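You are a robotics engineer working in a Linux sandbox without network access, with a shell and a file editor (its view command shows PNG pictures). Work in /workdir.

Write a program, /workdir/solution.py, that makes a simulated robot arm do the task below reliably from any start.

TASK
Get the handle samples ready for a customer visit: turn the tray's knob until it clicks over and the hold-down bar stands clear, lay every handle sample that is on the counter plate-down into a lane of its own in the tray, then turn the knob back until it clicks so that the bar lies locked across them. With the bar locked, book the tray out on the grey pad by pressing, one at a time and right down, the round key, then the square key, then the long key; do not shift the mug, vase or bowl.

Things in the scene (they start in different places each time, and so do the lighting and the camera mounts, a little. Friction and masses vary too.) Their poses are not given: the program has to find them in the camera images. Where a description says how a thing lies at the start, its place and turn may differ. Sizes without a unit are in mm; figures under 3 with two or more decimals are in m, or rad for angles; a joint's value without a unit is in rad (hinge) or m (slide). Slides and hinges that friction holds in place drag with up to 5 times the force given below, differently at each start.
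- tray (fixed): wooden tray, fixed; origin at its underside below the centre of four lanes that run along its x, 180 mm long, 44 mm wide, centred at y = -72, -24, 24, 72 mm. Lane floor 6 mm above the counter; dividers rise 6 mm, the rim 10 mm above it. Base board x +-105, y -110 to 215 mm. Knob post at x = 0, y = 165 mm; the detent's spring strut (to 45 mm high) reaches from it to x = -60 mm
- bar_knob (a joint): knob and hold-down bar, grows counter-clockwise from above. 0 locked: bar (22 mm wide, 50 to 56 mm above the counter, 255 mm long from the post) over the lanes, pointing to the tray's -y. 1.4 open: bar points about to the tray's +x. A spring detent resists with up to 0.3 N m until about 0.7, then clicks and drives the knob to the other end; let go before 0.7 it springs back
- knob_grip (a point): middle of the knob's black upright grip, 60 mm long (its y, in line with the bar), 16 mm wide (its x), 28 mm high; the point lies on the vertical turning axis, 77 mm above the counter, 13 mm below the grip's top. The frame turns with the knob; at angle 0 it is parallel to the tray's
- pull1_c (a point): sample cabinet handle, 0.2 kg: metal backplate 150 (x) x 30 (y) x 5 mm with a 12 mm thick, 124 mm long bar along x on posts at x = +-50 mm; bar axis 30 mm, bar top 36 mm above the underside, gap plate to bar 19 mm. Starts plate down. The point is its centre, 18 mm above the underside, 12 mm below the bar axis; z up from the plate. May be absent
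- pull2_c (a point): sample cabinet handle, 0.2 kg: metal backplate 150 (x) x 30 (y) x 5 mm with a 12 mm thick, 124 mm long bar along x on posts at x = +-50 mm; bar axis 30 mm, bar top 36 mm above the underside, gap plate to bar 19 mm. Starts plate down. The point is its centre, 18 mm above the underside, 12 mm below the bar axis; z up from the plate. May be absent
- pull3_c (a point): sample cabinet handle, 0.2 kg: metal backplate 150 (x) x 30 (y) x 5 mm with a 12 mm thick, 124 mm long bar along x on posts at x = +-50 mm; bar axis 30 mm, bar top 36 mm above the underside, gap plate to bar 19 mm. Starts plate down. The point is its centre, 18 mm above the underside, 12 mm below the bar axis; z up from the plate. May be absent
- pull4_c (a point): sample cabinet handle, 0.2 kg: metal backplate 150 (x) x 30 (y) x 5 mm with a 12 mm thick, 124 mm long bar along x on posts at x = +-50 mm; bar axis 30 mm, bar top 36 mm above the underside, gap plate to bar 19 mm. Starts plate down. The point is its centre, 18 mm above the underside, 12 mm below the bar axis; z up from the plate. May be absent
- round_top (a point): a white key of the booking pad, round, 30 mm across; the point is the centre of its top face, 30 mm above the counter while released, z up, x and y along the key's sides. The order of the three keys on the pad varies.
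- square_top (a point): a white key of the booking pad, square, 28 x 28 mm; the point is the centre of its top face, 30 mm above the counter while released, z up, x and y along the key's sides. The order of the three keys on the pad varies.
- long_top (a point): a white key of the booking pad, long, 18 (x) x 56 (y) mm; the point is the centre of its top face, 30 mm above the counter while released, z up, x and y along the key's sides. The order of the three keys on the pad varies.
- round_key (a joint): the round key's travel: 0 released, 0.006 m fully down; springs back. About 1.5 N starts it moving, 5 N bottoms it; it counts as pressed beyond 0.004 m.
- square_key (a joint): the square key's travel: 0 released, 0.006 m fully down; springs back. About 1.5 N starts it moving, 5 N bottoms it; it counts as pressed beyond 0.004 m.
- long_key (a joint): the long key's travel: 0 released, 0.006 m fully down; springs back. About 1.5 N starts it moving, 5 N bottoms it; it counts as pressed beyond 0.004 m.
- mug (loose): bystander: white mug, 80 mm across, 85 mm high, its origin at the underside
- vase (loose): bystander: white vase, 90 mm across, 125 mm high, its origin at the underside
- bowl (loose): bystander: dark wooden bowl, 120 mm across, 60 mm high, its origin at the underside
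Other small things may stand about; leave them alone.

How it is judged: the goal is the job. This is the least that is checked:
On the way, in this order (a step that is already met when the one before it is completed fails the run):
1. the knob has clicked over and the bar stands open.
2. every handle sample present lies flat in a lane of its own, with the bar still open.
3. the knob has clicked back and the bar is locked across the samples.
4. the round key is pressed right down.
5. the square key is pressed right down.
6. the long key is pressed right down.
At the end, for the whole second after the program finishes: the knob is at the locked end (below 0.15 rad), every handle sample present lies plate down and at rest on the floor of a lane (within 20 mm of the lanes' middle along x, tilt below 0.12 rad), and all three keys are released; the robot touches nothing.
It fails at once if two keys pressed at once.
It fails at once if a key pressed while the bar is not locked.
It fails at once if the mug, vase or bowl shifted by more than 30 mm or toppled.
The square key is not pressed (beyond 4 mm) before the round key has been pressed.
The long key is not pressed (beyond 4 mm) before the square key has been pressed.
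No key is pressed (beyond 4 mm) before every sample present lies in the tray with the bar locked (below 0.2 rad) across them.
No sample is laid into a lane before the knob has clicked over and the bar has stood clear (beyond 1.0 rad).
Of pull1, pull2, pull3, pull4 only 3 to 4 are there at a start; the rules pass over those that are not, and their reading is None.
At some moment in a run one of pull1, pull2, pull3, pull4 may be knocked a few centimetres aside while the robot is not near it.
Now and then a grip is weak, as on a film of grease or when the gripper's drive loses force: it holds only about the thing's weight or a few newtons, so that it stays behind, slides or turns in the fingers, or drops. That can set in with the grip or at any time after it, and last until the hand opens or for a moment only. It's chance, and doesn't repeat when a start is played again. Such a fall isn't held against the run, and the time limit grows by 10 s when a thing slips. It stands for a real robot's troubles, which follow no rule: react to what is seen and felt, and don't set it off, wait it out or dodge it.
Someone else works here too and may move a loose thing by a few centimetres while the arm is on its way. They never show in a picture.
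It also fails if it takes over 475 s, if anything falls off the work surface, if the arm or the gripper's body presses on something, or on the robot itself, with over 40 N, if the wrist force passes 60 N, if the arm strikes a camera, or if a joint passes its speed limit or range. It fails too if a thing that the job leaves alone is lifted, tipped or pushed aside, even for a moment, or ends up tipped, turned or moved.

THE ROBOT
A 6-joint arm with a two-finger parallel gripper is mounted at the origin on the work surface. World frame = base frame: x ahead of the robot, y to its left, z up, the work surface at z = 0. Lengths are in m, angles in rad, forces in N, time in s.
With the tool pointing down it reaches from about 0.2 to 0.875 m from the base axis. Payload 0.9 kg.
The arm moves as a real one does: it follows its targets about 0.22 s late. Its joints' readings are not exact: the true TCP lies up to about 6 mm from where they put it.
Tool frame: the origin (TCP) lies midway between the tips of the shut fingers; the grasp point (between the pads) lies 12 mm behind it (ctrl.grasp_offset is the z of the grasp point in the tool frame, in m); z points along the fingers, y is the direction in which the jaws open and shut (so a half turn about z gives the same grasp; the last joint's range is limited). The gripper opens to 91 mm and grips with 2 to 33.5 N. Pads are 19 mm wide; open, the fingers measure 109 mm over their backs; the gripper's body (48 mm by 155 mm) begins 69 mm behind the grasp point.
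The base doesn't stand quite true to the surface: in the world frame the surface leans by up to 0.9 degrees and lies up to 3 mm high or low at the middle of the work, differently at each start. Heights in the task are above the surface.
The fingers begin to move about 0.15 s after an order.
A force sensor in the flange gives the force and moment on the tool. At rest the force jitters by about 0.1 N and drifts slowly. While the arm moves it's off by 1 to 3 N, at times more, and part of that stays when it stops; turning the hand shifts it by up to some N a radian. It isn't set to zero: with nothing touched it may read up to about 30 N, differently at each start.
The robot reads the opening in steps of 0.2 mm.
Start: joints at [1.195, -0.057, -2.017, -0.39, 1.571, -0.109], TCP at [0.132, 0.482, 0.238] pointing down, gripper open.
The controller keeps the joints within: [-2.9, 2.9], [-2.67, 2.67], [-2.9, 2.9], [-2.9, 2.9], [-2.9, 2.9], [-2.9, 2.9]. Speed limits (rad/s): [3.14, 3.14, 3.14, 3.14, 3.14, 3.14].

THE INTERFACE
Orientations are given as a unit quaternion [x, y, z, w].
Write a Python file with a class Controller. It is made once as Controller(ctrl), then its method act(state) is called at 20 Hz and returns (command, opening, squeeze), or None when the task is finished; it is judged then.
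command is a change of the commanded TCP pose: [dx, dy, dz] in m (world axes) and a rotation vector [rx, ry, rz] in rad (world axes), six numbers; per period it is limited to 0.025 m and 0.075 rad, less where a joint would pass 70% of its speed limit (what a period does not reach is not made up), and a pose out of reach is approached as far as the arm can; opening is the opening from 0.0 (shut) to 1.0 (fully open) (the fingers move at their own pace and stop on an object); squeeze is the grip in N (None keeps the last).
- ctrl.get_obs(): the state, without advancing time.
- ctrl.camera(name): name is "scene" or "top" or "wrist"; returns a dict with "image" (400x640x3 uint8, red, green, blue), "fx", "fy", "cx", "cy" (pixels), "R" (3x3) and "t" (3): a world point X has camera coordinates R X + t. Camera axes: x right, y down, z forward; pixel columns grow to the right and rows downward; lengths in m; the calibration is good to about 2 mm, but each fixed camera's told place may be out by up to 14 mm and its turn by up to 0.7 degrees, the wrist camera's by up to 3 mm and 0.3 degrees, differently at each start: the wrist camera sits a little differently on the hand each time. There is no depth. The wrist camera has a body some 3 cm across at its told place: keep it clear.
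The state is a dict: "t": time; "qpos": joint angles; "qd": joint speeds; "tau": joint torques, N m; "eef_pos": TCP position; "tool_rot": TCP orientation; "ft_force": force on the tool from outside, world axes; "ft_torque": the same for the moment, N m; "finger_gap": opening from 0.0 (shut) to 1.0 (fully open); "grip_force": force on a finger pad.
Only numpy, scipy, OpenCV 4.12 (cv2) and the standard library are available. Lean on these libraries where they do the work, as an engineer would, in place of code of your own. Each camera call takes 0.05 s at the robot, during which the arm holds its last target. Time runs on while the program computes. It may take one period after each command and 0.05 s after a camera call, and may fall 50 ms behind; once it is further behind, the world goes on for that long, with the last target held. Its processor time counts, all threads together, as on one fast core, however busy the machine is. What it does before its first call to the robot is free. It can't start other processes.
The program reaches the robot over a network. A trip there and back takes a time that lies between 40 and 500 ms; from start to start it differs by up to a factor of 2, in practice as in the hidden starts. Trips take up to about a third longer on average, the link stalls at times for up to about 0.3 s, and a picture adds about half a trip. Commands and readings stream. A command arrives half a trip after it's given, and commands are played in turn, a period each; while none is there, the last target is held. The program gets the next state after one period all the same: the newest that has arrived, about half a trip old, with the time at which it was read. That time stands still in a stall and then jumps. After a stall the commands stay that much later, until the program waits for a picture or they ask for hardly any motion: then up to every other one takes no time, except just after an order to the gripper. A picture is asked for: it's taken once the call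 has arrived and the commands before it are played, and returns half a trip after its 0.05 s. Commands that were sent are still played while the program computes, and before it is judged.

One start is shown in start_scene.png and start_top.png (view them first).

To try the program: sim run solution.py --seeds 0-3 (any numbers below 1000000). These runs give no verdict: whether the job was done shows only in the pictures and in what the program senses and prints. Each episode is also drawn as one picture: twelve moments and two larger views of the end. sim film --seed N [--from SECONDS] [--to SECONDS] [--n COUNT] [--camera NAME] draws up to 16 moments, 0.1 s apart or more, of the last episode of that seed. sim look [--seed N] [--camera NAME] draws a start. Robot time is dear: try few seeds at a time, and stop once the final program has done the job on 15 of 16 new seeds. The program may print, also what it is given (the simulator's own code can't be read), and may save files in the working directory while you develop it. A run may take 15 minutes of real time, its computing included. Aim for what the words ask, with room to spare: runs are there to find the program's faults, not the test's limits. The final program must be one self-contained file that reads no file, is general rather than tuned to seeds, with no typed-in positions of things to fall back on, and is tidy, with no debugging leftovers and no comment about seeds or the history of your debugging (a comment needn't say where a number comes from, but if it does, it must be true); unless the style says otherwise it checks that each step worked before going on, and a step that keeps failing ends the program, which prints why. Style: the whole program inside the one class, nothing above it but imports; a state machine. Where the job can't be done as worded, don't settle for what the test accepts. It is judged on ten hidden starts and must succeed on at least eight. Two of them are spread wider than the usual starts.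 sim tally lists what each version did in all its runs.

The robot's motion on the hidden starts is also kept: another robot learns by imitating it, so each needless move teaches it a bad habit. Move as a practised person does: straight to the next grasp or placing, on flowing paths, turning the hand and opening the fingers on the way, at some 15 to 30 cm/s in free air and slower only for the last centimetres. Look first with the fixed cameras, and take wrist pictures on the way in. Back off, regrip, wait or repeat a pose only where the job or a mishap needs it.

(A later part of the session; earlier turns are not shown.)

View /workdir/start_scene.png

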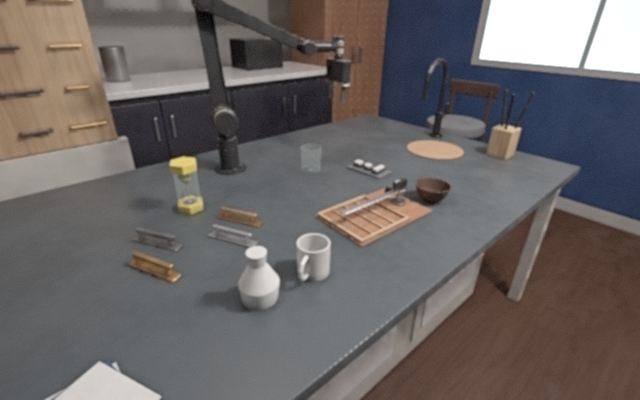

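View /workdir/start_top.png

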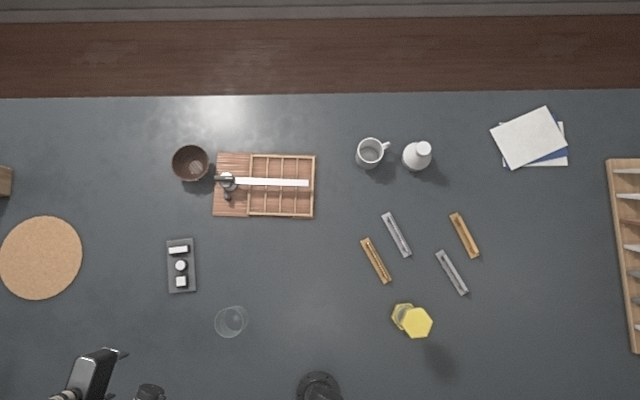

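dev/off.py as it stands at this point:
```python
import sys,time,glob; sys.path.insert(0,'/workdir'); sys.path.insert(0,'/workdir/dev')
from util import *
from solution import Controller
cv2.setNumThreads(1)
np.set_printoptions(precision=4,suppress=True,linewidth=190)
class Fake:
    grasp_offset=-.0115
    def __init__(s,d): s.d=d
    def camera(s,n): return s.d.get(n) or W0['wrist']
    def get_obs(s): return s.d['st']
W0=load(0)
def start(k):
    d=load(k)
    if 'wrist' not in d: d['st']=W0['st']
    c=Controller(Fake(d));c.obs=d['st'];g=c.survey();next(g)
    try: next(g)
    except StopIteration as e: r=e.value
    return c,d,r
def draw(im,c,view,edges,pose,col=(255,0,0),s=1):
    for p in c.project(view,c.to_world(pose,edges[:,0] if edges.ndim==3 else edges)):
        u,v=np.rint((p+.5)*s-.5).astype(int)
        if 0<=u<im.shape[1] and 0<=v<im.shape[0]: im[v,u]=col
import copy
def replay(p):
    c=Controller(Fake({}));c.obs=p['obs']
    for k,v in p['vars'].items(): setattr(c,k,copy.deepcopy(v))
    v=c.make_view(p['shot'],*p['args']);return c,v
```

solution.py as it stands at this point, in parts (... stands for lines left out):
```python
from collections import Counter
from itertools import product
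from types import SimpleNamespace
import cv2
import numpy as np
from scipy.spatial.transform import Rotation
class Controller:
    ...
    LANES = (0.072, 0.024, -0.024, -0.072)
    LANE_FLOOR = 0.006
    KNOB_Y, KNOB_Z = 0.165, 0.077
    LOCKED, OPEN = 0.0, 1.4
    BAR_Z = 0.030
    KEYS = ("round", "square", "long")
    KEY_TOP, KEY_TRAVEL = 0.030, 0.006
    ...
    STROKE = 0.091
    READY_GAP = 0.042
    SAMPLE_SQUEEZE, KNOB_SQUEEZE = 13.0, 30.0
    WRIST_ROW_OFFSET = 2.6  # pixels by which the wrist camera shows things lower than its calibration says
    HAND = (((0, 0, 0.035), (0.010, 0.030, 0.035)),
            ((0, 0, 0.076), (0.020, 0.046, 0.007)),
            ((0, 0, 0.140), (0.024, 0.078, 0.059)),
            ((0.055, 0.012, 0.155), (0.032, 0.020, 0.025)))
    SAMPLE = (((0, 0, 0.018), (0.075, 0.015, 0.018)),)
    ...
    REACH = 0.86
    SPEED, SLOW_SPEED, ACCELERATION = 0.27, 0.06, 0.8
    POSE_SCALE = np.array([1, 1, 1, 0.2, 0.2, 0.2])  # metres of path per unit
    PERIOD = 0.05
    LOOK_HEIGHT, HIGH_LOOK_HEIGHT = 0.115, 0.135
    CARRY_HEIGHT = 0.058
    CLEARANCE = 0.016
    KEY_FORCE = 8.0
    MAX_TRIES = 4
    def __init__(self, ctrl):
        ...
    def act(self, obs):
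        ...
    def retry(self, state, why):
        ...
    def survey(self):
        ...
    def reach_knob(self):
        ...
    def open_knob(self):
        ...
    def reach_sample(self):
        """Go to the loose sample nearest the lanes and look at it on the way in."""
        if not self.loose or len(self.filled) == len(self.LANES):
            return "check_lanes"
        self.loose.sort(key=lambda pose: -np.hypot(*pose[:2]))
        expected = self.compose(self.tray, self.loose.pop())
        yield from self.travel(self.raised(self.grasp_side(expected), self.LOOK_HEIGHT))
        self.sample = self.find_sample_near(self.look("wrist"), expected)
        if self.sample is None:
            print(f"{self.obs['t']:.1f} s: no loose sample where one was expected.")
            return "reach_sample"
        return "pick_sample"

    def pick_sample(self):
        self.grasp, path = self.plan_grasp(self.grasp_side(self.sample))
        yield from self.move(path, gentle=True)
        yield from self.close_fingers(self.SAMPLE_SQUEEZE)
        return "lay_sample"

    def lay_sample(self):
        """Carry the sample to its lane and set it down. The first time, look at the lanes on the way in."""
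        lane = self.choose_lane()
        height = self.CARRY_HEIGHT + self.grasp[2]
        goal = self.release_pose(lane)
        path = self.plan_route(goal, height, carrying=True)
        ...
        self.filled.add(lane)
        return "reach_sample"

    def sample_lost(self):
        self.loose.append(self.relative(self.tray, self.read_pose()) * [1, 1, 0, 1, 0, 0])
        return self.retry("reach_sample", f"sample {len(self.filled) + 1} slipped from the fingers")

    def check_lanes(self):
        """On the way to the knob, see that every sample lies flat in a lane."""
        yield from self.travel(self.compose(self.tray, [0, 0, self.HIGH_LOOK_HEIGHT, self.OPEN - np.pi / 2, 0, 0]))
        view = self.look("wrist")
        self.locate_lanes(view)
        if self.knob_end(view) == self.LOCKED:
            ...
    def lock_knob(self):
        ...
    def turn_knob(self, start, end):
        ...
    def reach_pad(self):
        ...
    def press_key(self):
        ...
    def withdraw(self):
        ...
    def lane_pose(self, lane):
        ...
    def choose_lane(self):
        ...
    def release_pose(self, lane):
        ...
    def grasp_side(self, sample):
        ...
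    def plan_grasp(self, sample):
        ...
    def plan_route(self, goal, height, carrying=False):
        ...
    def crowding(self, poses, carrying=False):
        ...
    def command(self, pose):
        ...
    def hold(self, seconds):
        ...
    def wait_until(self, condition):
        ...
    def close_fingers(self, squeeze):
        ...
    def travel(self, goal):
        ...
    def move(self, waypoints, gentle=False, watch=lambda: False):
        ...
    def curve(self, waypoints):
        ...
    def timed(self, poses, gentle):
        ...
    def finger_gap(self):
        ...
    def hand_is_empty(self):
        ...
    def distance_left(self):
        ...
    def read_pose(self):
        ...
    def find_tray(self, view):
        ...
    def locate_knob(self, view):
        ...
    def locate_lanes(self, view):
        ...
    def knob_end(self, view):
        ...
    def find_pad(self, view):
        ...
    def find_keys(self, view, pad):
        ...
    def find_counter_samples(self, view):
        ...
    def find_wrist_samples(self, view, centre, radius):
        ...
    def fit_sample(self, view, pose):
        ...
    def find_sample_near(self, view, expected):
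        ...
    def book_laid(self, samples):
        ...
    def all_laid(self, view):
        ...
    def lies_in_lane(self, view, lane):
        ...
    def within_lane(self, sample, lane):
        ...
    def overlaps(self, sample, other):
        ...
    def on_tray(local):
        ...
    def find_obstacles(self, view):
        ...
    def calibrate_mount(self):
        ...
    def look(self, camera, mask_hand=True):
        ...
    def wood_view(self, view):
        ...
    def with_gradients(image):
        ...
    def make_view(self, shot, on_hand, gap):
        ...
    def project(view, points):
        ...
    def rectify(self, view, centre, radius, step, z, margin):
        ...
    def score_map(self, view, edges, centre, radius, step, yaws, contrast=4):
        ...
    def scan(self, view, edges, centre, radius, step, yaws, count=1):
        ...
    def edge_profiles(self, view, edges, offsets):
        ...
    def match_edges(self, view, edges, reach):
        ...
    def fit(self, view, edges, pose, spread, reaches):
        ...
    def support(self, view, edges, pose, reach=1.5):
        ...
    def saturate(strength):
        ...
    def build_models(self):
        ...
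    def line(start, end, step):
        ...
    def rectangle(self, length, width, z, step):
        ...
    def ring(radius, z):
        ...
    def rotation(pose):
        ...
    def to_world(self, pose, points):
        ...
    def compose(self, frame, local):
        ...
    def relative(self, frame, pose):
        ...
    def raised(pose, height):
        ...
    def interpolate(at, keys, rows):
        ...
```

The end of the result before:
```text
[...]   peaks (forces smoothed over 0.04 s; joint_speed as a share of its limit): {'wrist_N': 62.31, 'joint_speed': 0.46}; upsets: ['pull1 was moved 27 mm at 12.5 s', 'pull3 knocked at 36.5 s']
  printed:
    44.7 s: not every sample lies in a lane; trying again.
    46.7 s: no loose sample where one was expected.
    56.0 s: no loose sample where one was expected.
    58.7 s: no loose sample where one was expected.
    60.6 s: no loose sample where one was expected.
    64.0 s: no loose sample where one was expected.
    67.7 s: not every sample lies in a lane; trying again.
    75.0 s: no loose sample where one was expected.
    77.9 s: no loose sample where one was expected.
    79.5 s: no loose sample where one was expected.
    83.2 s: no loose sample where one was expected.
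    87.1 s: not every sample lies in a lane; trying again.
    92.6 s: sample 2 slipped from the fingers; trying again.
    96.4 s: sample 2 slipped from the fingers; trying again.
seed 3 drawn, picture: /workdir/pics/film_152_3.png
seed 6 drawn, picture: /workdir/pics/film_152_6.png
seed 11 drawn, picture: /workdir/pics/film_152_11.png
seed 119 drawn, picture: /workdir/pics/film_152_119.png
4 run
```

```bash
cd /workdir/dev; cat > t_l.py <<'E'
from off import *
out=[]
for k in sys.argv[1:]:
    L,P=readlog(k);n=0
    for i,p in enumerate(P):
        if p['state'] in('lay_sample','check_lanes') and p['args'][0] and n<2:
            n+=1
            c,v=replay(p);t0=c.tray.copy();ok=c.locate_lanes(v);im=v.image.copy();draw(im,c,v,c.tray_edges,c.tray,(0,0,255))
            print(k,i,p['state'],ok,(c.tray-t0)[:4]*1e3,round(c.support(v,c.tray_edges,c.tray),2))
            if p['state']=='check_lanes':
                f=c.fit_sample
                def g(view,pose):
                    r=f(view,pose);draw(im,c,v,c.sample_edges,pose if r is None else r,(255,0,0) if r is None else (0,255,0));print('    ',c.dbg,None if r is None else c.relative(c.lane_pose(l),r)[:4]*1e3);return r
                c.fit_sample=g
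                for l in c.LANES: c.lies_in_lane(v,l)
            out.append(cv2.resize(im[:350,60:580],None,fx=1.8,fy=1.8,interpolation=cv2.INTER_CUBIC))
save('../m1.png',grid(out[:4],2));save('../m2.png',grid(out[4:8],2))
E
python3 t_l.py 3 6 11 119
```

View /workdir/m1.png

View /workdir/m2.png

```text
3 4 lay_sample True [-1.4833 -5.4299 -3.3414  0.8396] 0.62
3 7 check_lanes True [ 0.3414 -0.7515  0.9232 -0.1781] 0.68
     [np.float64(0.44), np.float64(0.9), np.float64(0.89)] [-10.1062   4.4185   5.0457   8.9153]
     [np.float64(0.91), np.float64(0.03), np.float64(0.89)] None
     [np.float64(0.82), np.float64(0.96), np.float64(0.43)] [-14.7054   6.0466  -3.0019  -4.2584]
     [np.float64(0.97), np.float64(0.0), np.float64(0.98)] None
6 4 lay_sample True [-0.4733  1.9897 -2.4953 -0.8894] 0.55
6 8 check_lanes True [-0.5724 -7.2896 -1.6957  1.1576] 0.56
     [np.float64(0.58), np.float64(0.7), np.float64(0.98)] [-0.2892  6.7888  3.9243 -5.961 ]
     [np.float64(0.73), np.float64(0.18), np.float64(0.77)] None
     [np.float64(0.95), np.float64(0.57), np.float64(0.95)] [ 1.7502  6.5107  3.1951 -3.0928]
     [np.float64(0.98), np.float64(0.0), np.float64(0.97)] None
11 4 lay_sample False [0. 0. 0. 0.] 0.18
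11 6 lay_sample True [-1.9136  2.4384 -0.805   5.2087] 0.44
119 4 lay_sample True [-0.5731  3.0473 -2.4522  1.484 ] 0.59
119 8 check_lanes True [-0.8138 -0.9718  2.6444 -2.552 ] 0.54
     [np.float64(0.77), np.float64(0.6), np.float64(0.97)] [15.5593 -9.2915  1.396   8.8235]
     [np.float64(0.81), np.float64(0.9), np.float64(0.97)] [ 0.3375  0.845  -2.5541  5.1581]
     [np.float64(0.91), np.float64(0.59), np.float64(0.96)] [ 0.9189  0.4253 -3.252   5.0604]
     [np.float64(0.66), np.float64(0.0), np.float64(0.96)] None
```

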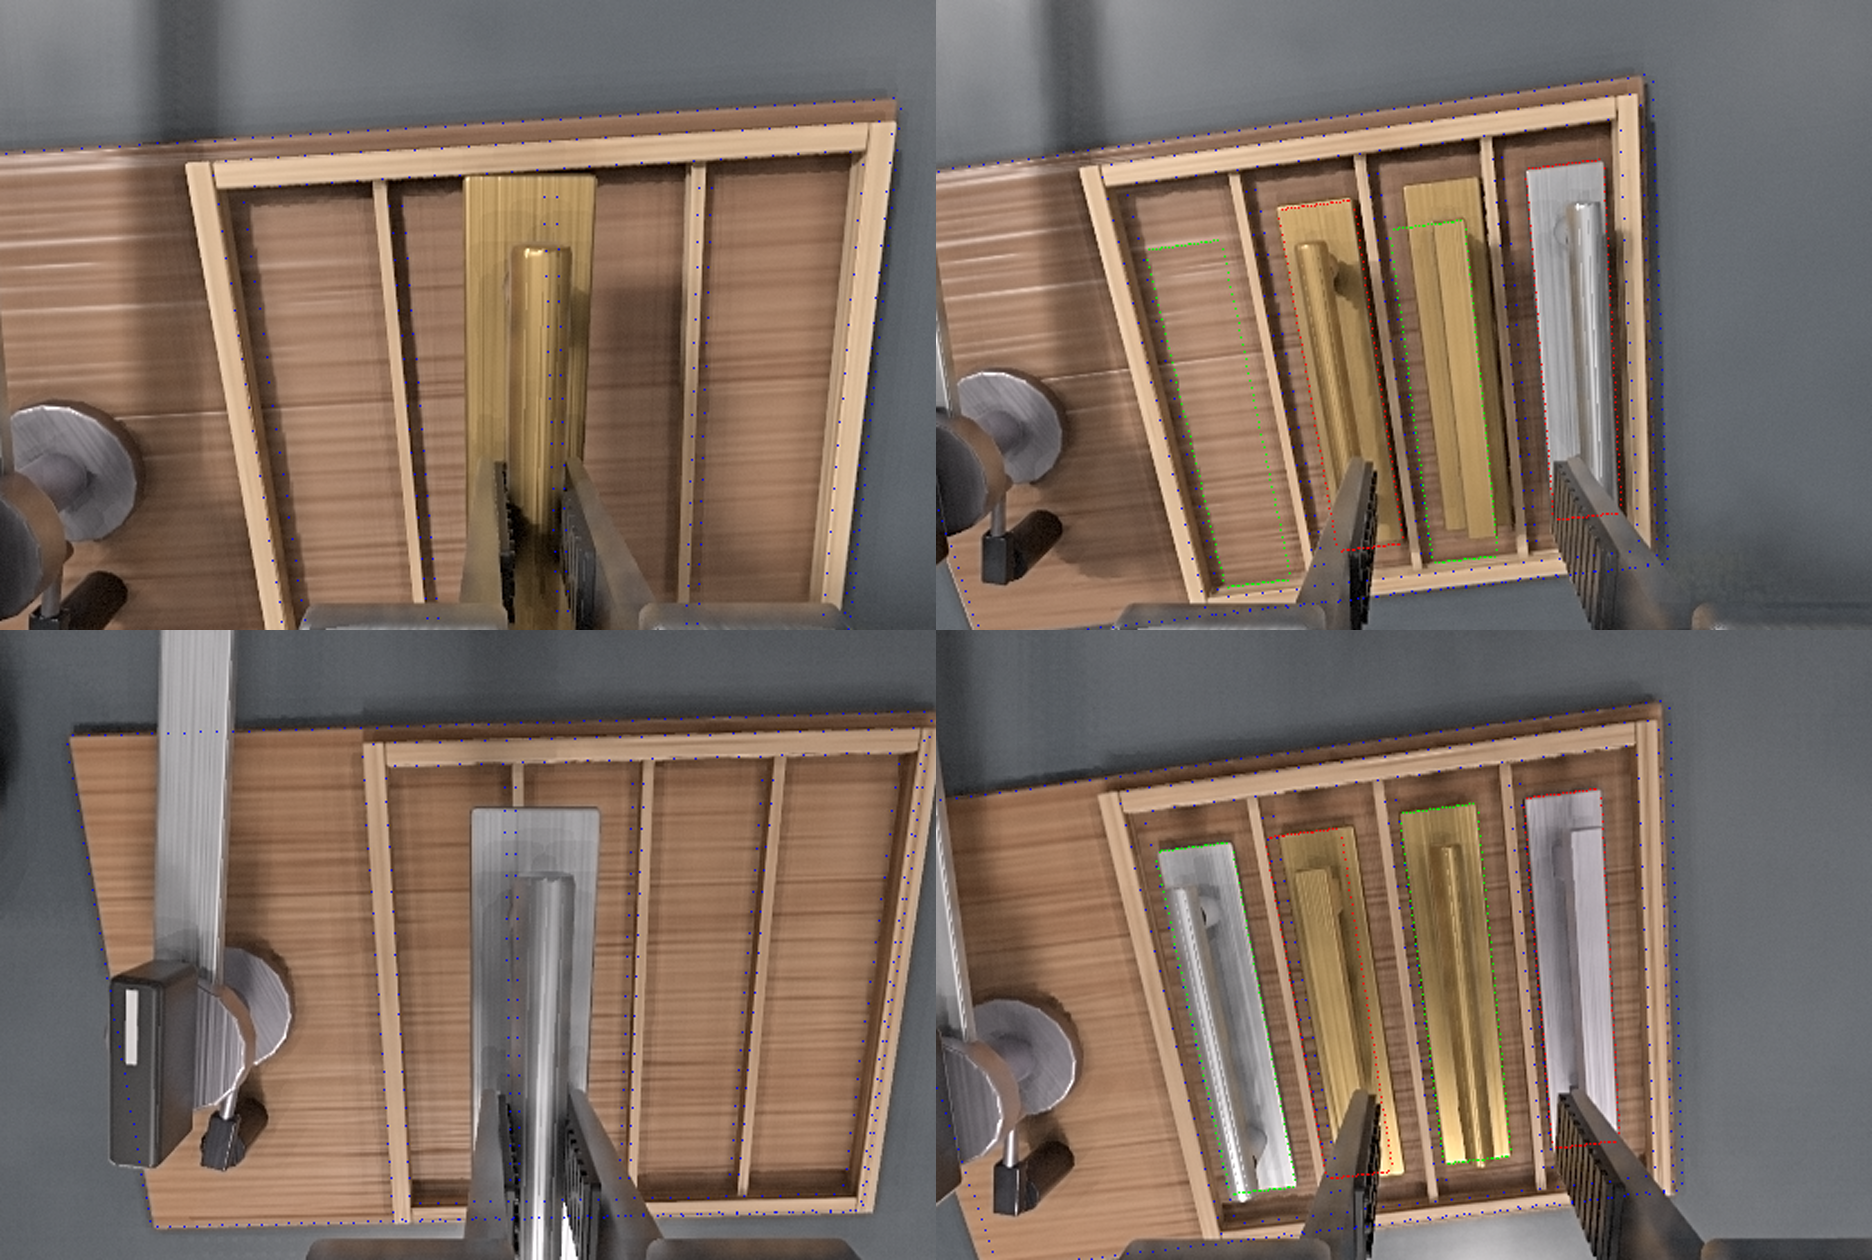

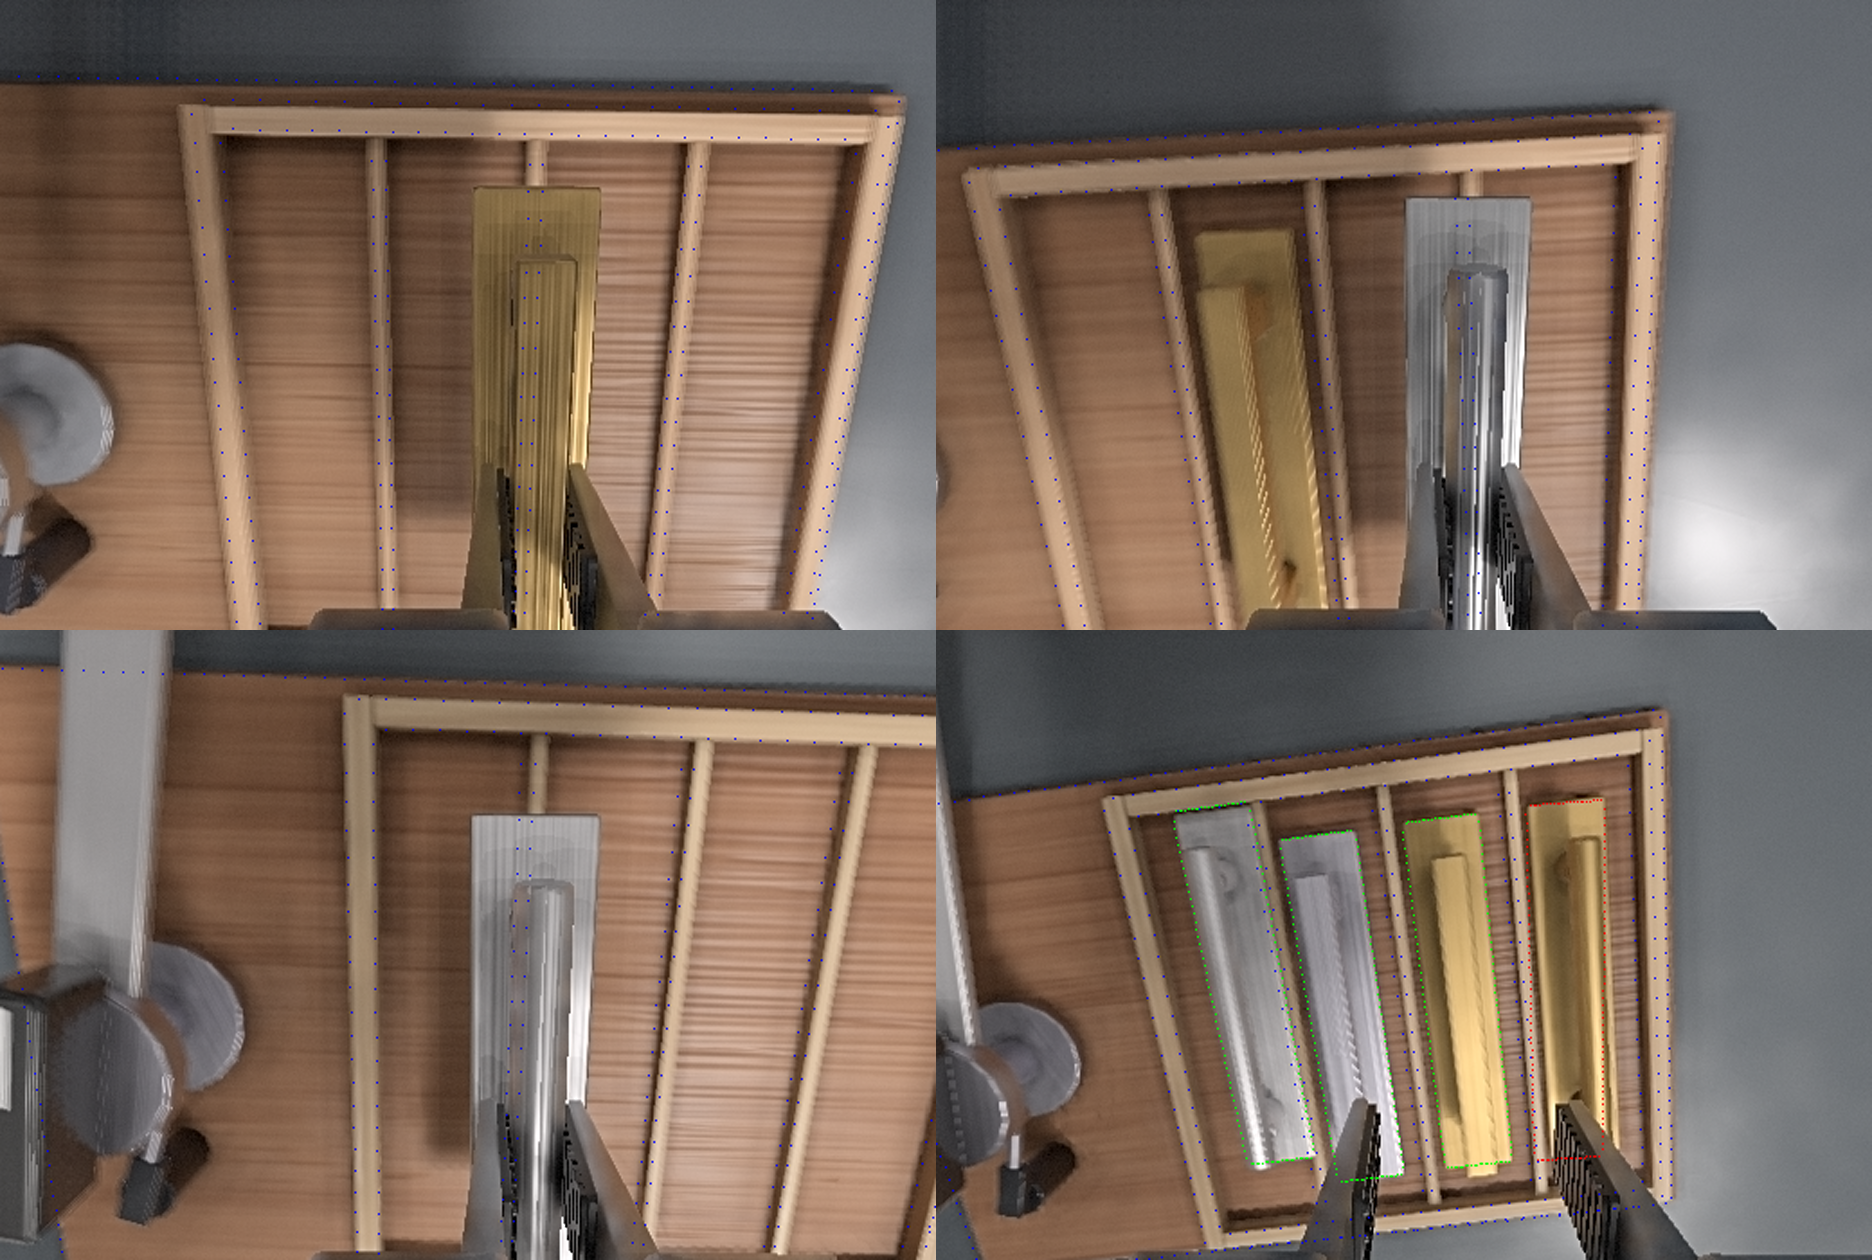

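```bash
cd /workdir/dev; cat > t_c.py <<'E'
from off import *
out=[]
for k in (3,6,11,119):
    L,P=readlog(k)
    p=[p for p in P if p['state']=='check_lanes' and p['args'][0]][0]
    im=p['shot']['image'][:350,60:500];f=np.log(cv2.GaussianBlur(im.astype(np.float32),(0,0),.7)+12)
    a=f[...,0]-f[...,1];b=f[...,1]-f[...,2]
    g=lambda x:np.dstack([np.clip(x,0,255).astype(np.uint8)]*3)
    out+=[im,g(60+400*a),g(40+300*b),g(128+400*(b-1.0*a))]
save('../m1.png',grid(out,4))
E
python3 t_c.py; for k in 3 6 11 119; do python3 - $k <<'E'
import sys; sys.path.insert(0,'.')
from off import *
L,P=readlog(sys.argv[1]);np.set_printoptions(precision=1)
import itertools
for s,g in itertools.islice(itertools.groupby(L,lambda r:r[0]),13):
    g=list(g);F=np.array([r[1]['ft_force']-L[1][1]['ft_force'] for r in g]);i=np.linalg.norm(F,axis=1).argmax()
    print(s,round(g[0][1]['t'],1),F[i],end=' | ')
print()
K=[r for r in L if r[0]=='open_knob'][-22:]+[r for r in L if r[0]=='reach_sample'][:8]
for r in K[::3]:print('   ',round(r[1]['finger_gap']*91,1),r[1]['ft_force']-K[0][1]['ft_force'],(r[1]['eef_pos']-K[0][2][:3])*1e3,round(r[1]['ft_torque'][2],2))
print([ (r[1]['eef_pos']-r[2][:3])*1e3 for r in L[1:3]])
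E
done
```

View /workdir/m1.png

```text
survey 0.0 [0. 0. 0.] | reach_knob 0.0 [-0.6 -3.7 -1.4] | open_knob 5.3 [-11.5  -4.6  12.5] | reach_sample 9.0 [-7.6 -3.5  7.4] | pick_sample 11.2 [-1.9 -3.  -1.7] | lay_sample 13.4 [-0.7 -3.  -4.8] | reach_sample 17.2 [ 0.4 -2.1 -3.7] | pick_sample 19.3 [ 0.8 -1.7 -1.4] | lay_sample 21.4 [ 1.9 -3.2 -2.4] | reach_sample 24.1 [ 1.2 -2.  -2.6] | pick_sample 26.2 [ 0.8 -2.3 -2.4] | lay_sample 28.3 [ 3.4 -3.2 -1.9] | check_lanes 30.9 [ 0.7 -1.7 -2.8] | 
    16.1 [0. 0. 0.] [-0.3 -0.   0.6] -0.29
    16.1 [ 0.6  0.2 -0.7] [-0.3 -0.   0.6] -0.32
    16.1 [-0.4 -0.1 -1.7] [-0.3 -0.   0.6] -0.32
    16.1 [ 1.   0.1 -0.8] [-0.3 -0.1  0.6] -0.28
    16.1 [ 2.4  0.3 -2.2] [-0.3 -0.1  0.6] -0.18
    16.0 [ 2.3  0.5 -2.3] [-0.3 -0.1  0.6] -0.08
    16.0 [ 3.2 -0.6 -2.8] [-0.3 -0.1  0.6] 0.04
    16.0 [ 4.5 -0.  -3.2] [-0.3 -0.1  0.6] 0.1
    16.0 [ 4.9  0.3 -4.2] [-0.3 -0.1  0.6] 0.15
    16.0 [ 4.8  0.  -4.4] [-0.3 -0.1  0.6] 0.16
[array([ 0.4, -0.1, -1.7]), array([-1.8,  2. ,  0. ])]
survey 0.0 [0. 0. 0.] | reach_knob 0.0 [-1.9 -8.2 -0.8] | open_knob 5.3 [-13.  -10.8  11.3] | reach_sample 8.7 [-12.4  -9.6  11.7] | pick_sample 11.2 [ 2.5 -6.5  0.5] | lay_sample 13.2 [ 1.1 -7.5 -0.5] | reach_sample 17.7 [ 3.  -4.6  1.3] | pick_sample 20.1 [ 2.5 -4.6  1.1] | lay_sample 22.0 [ 2.7 -5.3 -2. ] | reach_sample 24.9 [ 4.  -4.1  0.5] | pick_sample 27.6 [ 2.3 -1.5 -0. ] | lay_sample 29.7 [ 0.6 -5.4 -1.2] | reach_sample 32.8 [ 3.2 -4.4 -2. ] | 
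    15.8 [0. 0. 0.] [-0.6  0.3  0.7] -0.12
    15.8 [-0.3 -0.3  0. ] [-0.6  0.3  0.7] -0.15
    15.8 [-0.4 -0.6  1.1] [-0.6  0.3  0.7] -0.18
    15.8 [-0.9 -1.3  0.5] [-0.7  0.3  0.7] -0.17
    15.8 [-0.2 -0.   0.9] [-0.8  0.2  0.7] -0.09
    15.8 [-1.4 -1.2  1.8] [-0.8  0.2  0.7] -0.01
    15.8 [-1.   0.1  2.1] [-0.9  0.1  0.7] 0.06
    15.8 [-0.6  0.   2.7] [-0.9 -0.   0.7] 0.13
    15.8 [-0.8  0.   2.2] [-1.  -0.1  0.7] 0.16
    15.8 [-0.5  0.   1.9] [-1.  -0.1  0.7] 0.17
[array([-2.6,  0.4, -1.8]), array([-2.5,  1.1,  0. ])]
survey 0.0 [0. 0. 0.] | reach_knob 0.0 [-2.4  4.5 -0.6] | open_knob 5.2 [-17.3  -1.1  14.2] | reach_sample 8.8 [-14.3  -2.7  13.6] | pick_sample 10.6 [-1.2  2.2  2.4] | lay_sample 12.6 [-2.2  2.6 -2. ] | reach_sample 15.7 [-3.2  3.3  0.9] | pick_sample 18.1 [-4.   2.3  0.4] | lay_sample 20.1 [-3.   3.  -2.9] | reach_sample 24.2 [-3.4  2.2  1.3] | pick_sample 26.7 [-2.5  1.8 -0. ] | lay_sample 28.6 [-2.7  2.3 -2.7] | check_lanes 31.7 [-3.   2.3 -0.9] | 
    16.0 [0. 0. 0.] [-0.8  0.3  0.4] -0.35
    16.0 [ 0.4  0.4 -0.2] [-0.8  0.3  0.4] -0.36
    16.0 [-0.2  1.7  0.1] [-0.8  0.3  0.4] -0.37
    16.0 [-1.1  0.1  1.2] [-0.9  0.2  0.4] -0.33
    16.0 [-2.  -1.2  0.2] [-0.9  0.2  0.4] -0.23
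    16.0 [-1.1  0.3  0.6] [-0.9  0.2  0.4] -0.13
    16.0 [-1.6 -0.6  1.6] [-0.9  0.2  0.4] 0.04
    16.0 [-2.4 -1.8  1.9] [-0.9  0.2  0.4] 0.11
    15.8 [-3.6 -2.2  1. ] [-0.9  0.1  0.4] 0.16
    15.8 [-2.8 -1.9  1.1] [-0.9  0.1  0.4] 0.17
[array([ 0.3, -0.3, -1.7]), array([-1.9,  1.6,  0. ])]
survey 0.0 [0. 0. 0.] | reach_knob 0.0 [-6.9 -1.7  0.9] | open_knob 5.8 [-26.4  -5.7  17.9] | reach_sample 10.0 [-26.5  -6.9  19.2] | pick_sample 12.1 [-2.2 -3.2  0.1] | lay_sample 14.4 [-2.8 -6.5 -0.6] | reach_sample 18.6 [-7.5 -3.  -0.8] | pick_sample 21.0 [-7.  -0.2  1. ] | lay_sample 23.5 [-8.3 -0.7 -2. ] | reach_sample 26.6 [-6.2 -3.3  1.4] | pick_sample 28.8 [-7.6 -1.5  0.9] | lay_sample 31.5 [-9.4 -0.2  0.5] | reach_sample 34.7 [-3.3 -3.9 -2.1] | 
    16.0 [0. 0. 0.] [-0.7  1.9  0.6] -0.09
    16.0 [-1.5  0.3  1. ] [-0.8  1.9  0.6] -0.2
    16.0 [-2.3 -0.5  2.7] [-1.   1.9  0.6] -0.22
    16.0 [-4.9 -1.6  3.5] [-1.2  1.9  0.6] -0.18
    16.0 [-6.2 -1.8  4. ] [-1.6  1.8  0.6] -0.12
    16.0 [-7.2 -1.9  5.5] [-1.7  1.7  0.6] -0.05
    16.0 [-7.7 -1.9  6.3] [-2.   1.5  0.5] 0.05
    16.0 [-9.2 -3.9  7.6] [-2.4  1.   0.5] 0.2
    16.0 [-9.2 -4.9  9.1] [-2.6  0.7  0.5] 0.24
    16.0 [-9.9 -5.5  8.2] [-2.6  0.6  0.5] 0.28
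[array([-0.8,  0.1, -1.8]), array([-2.2,  1.8, -0. ])]
```

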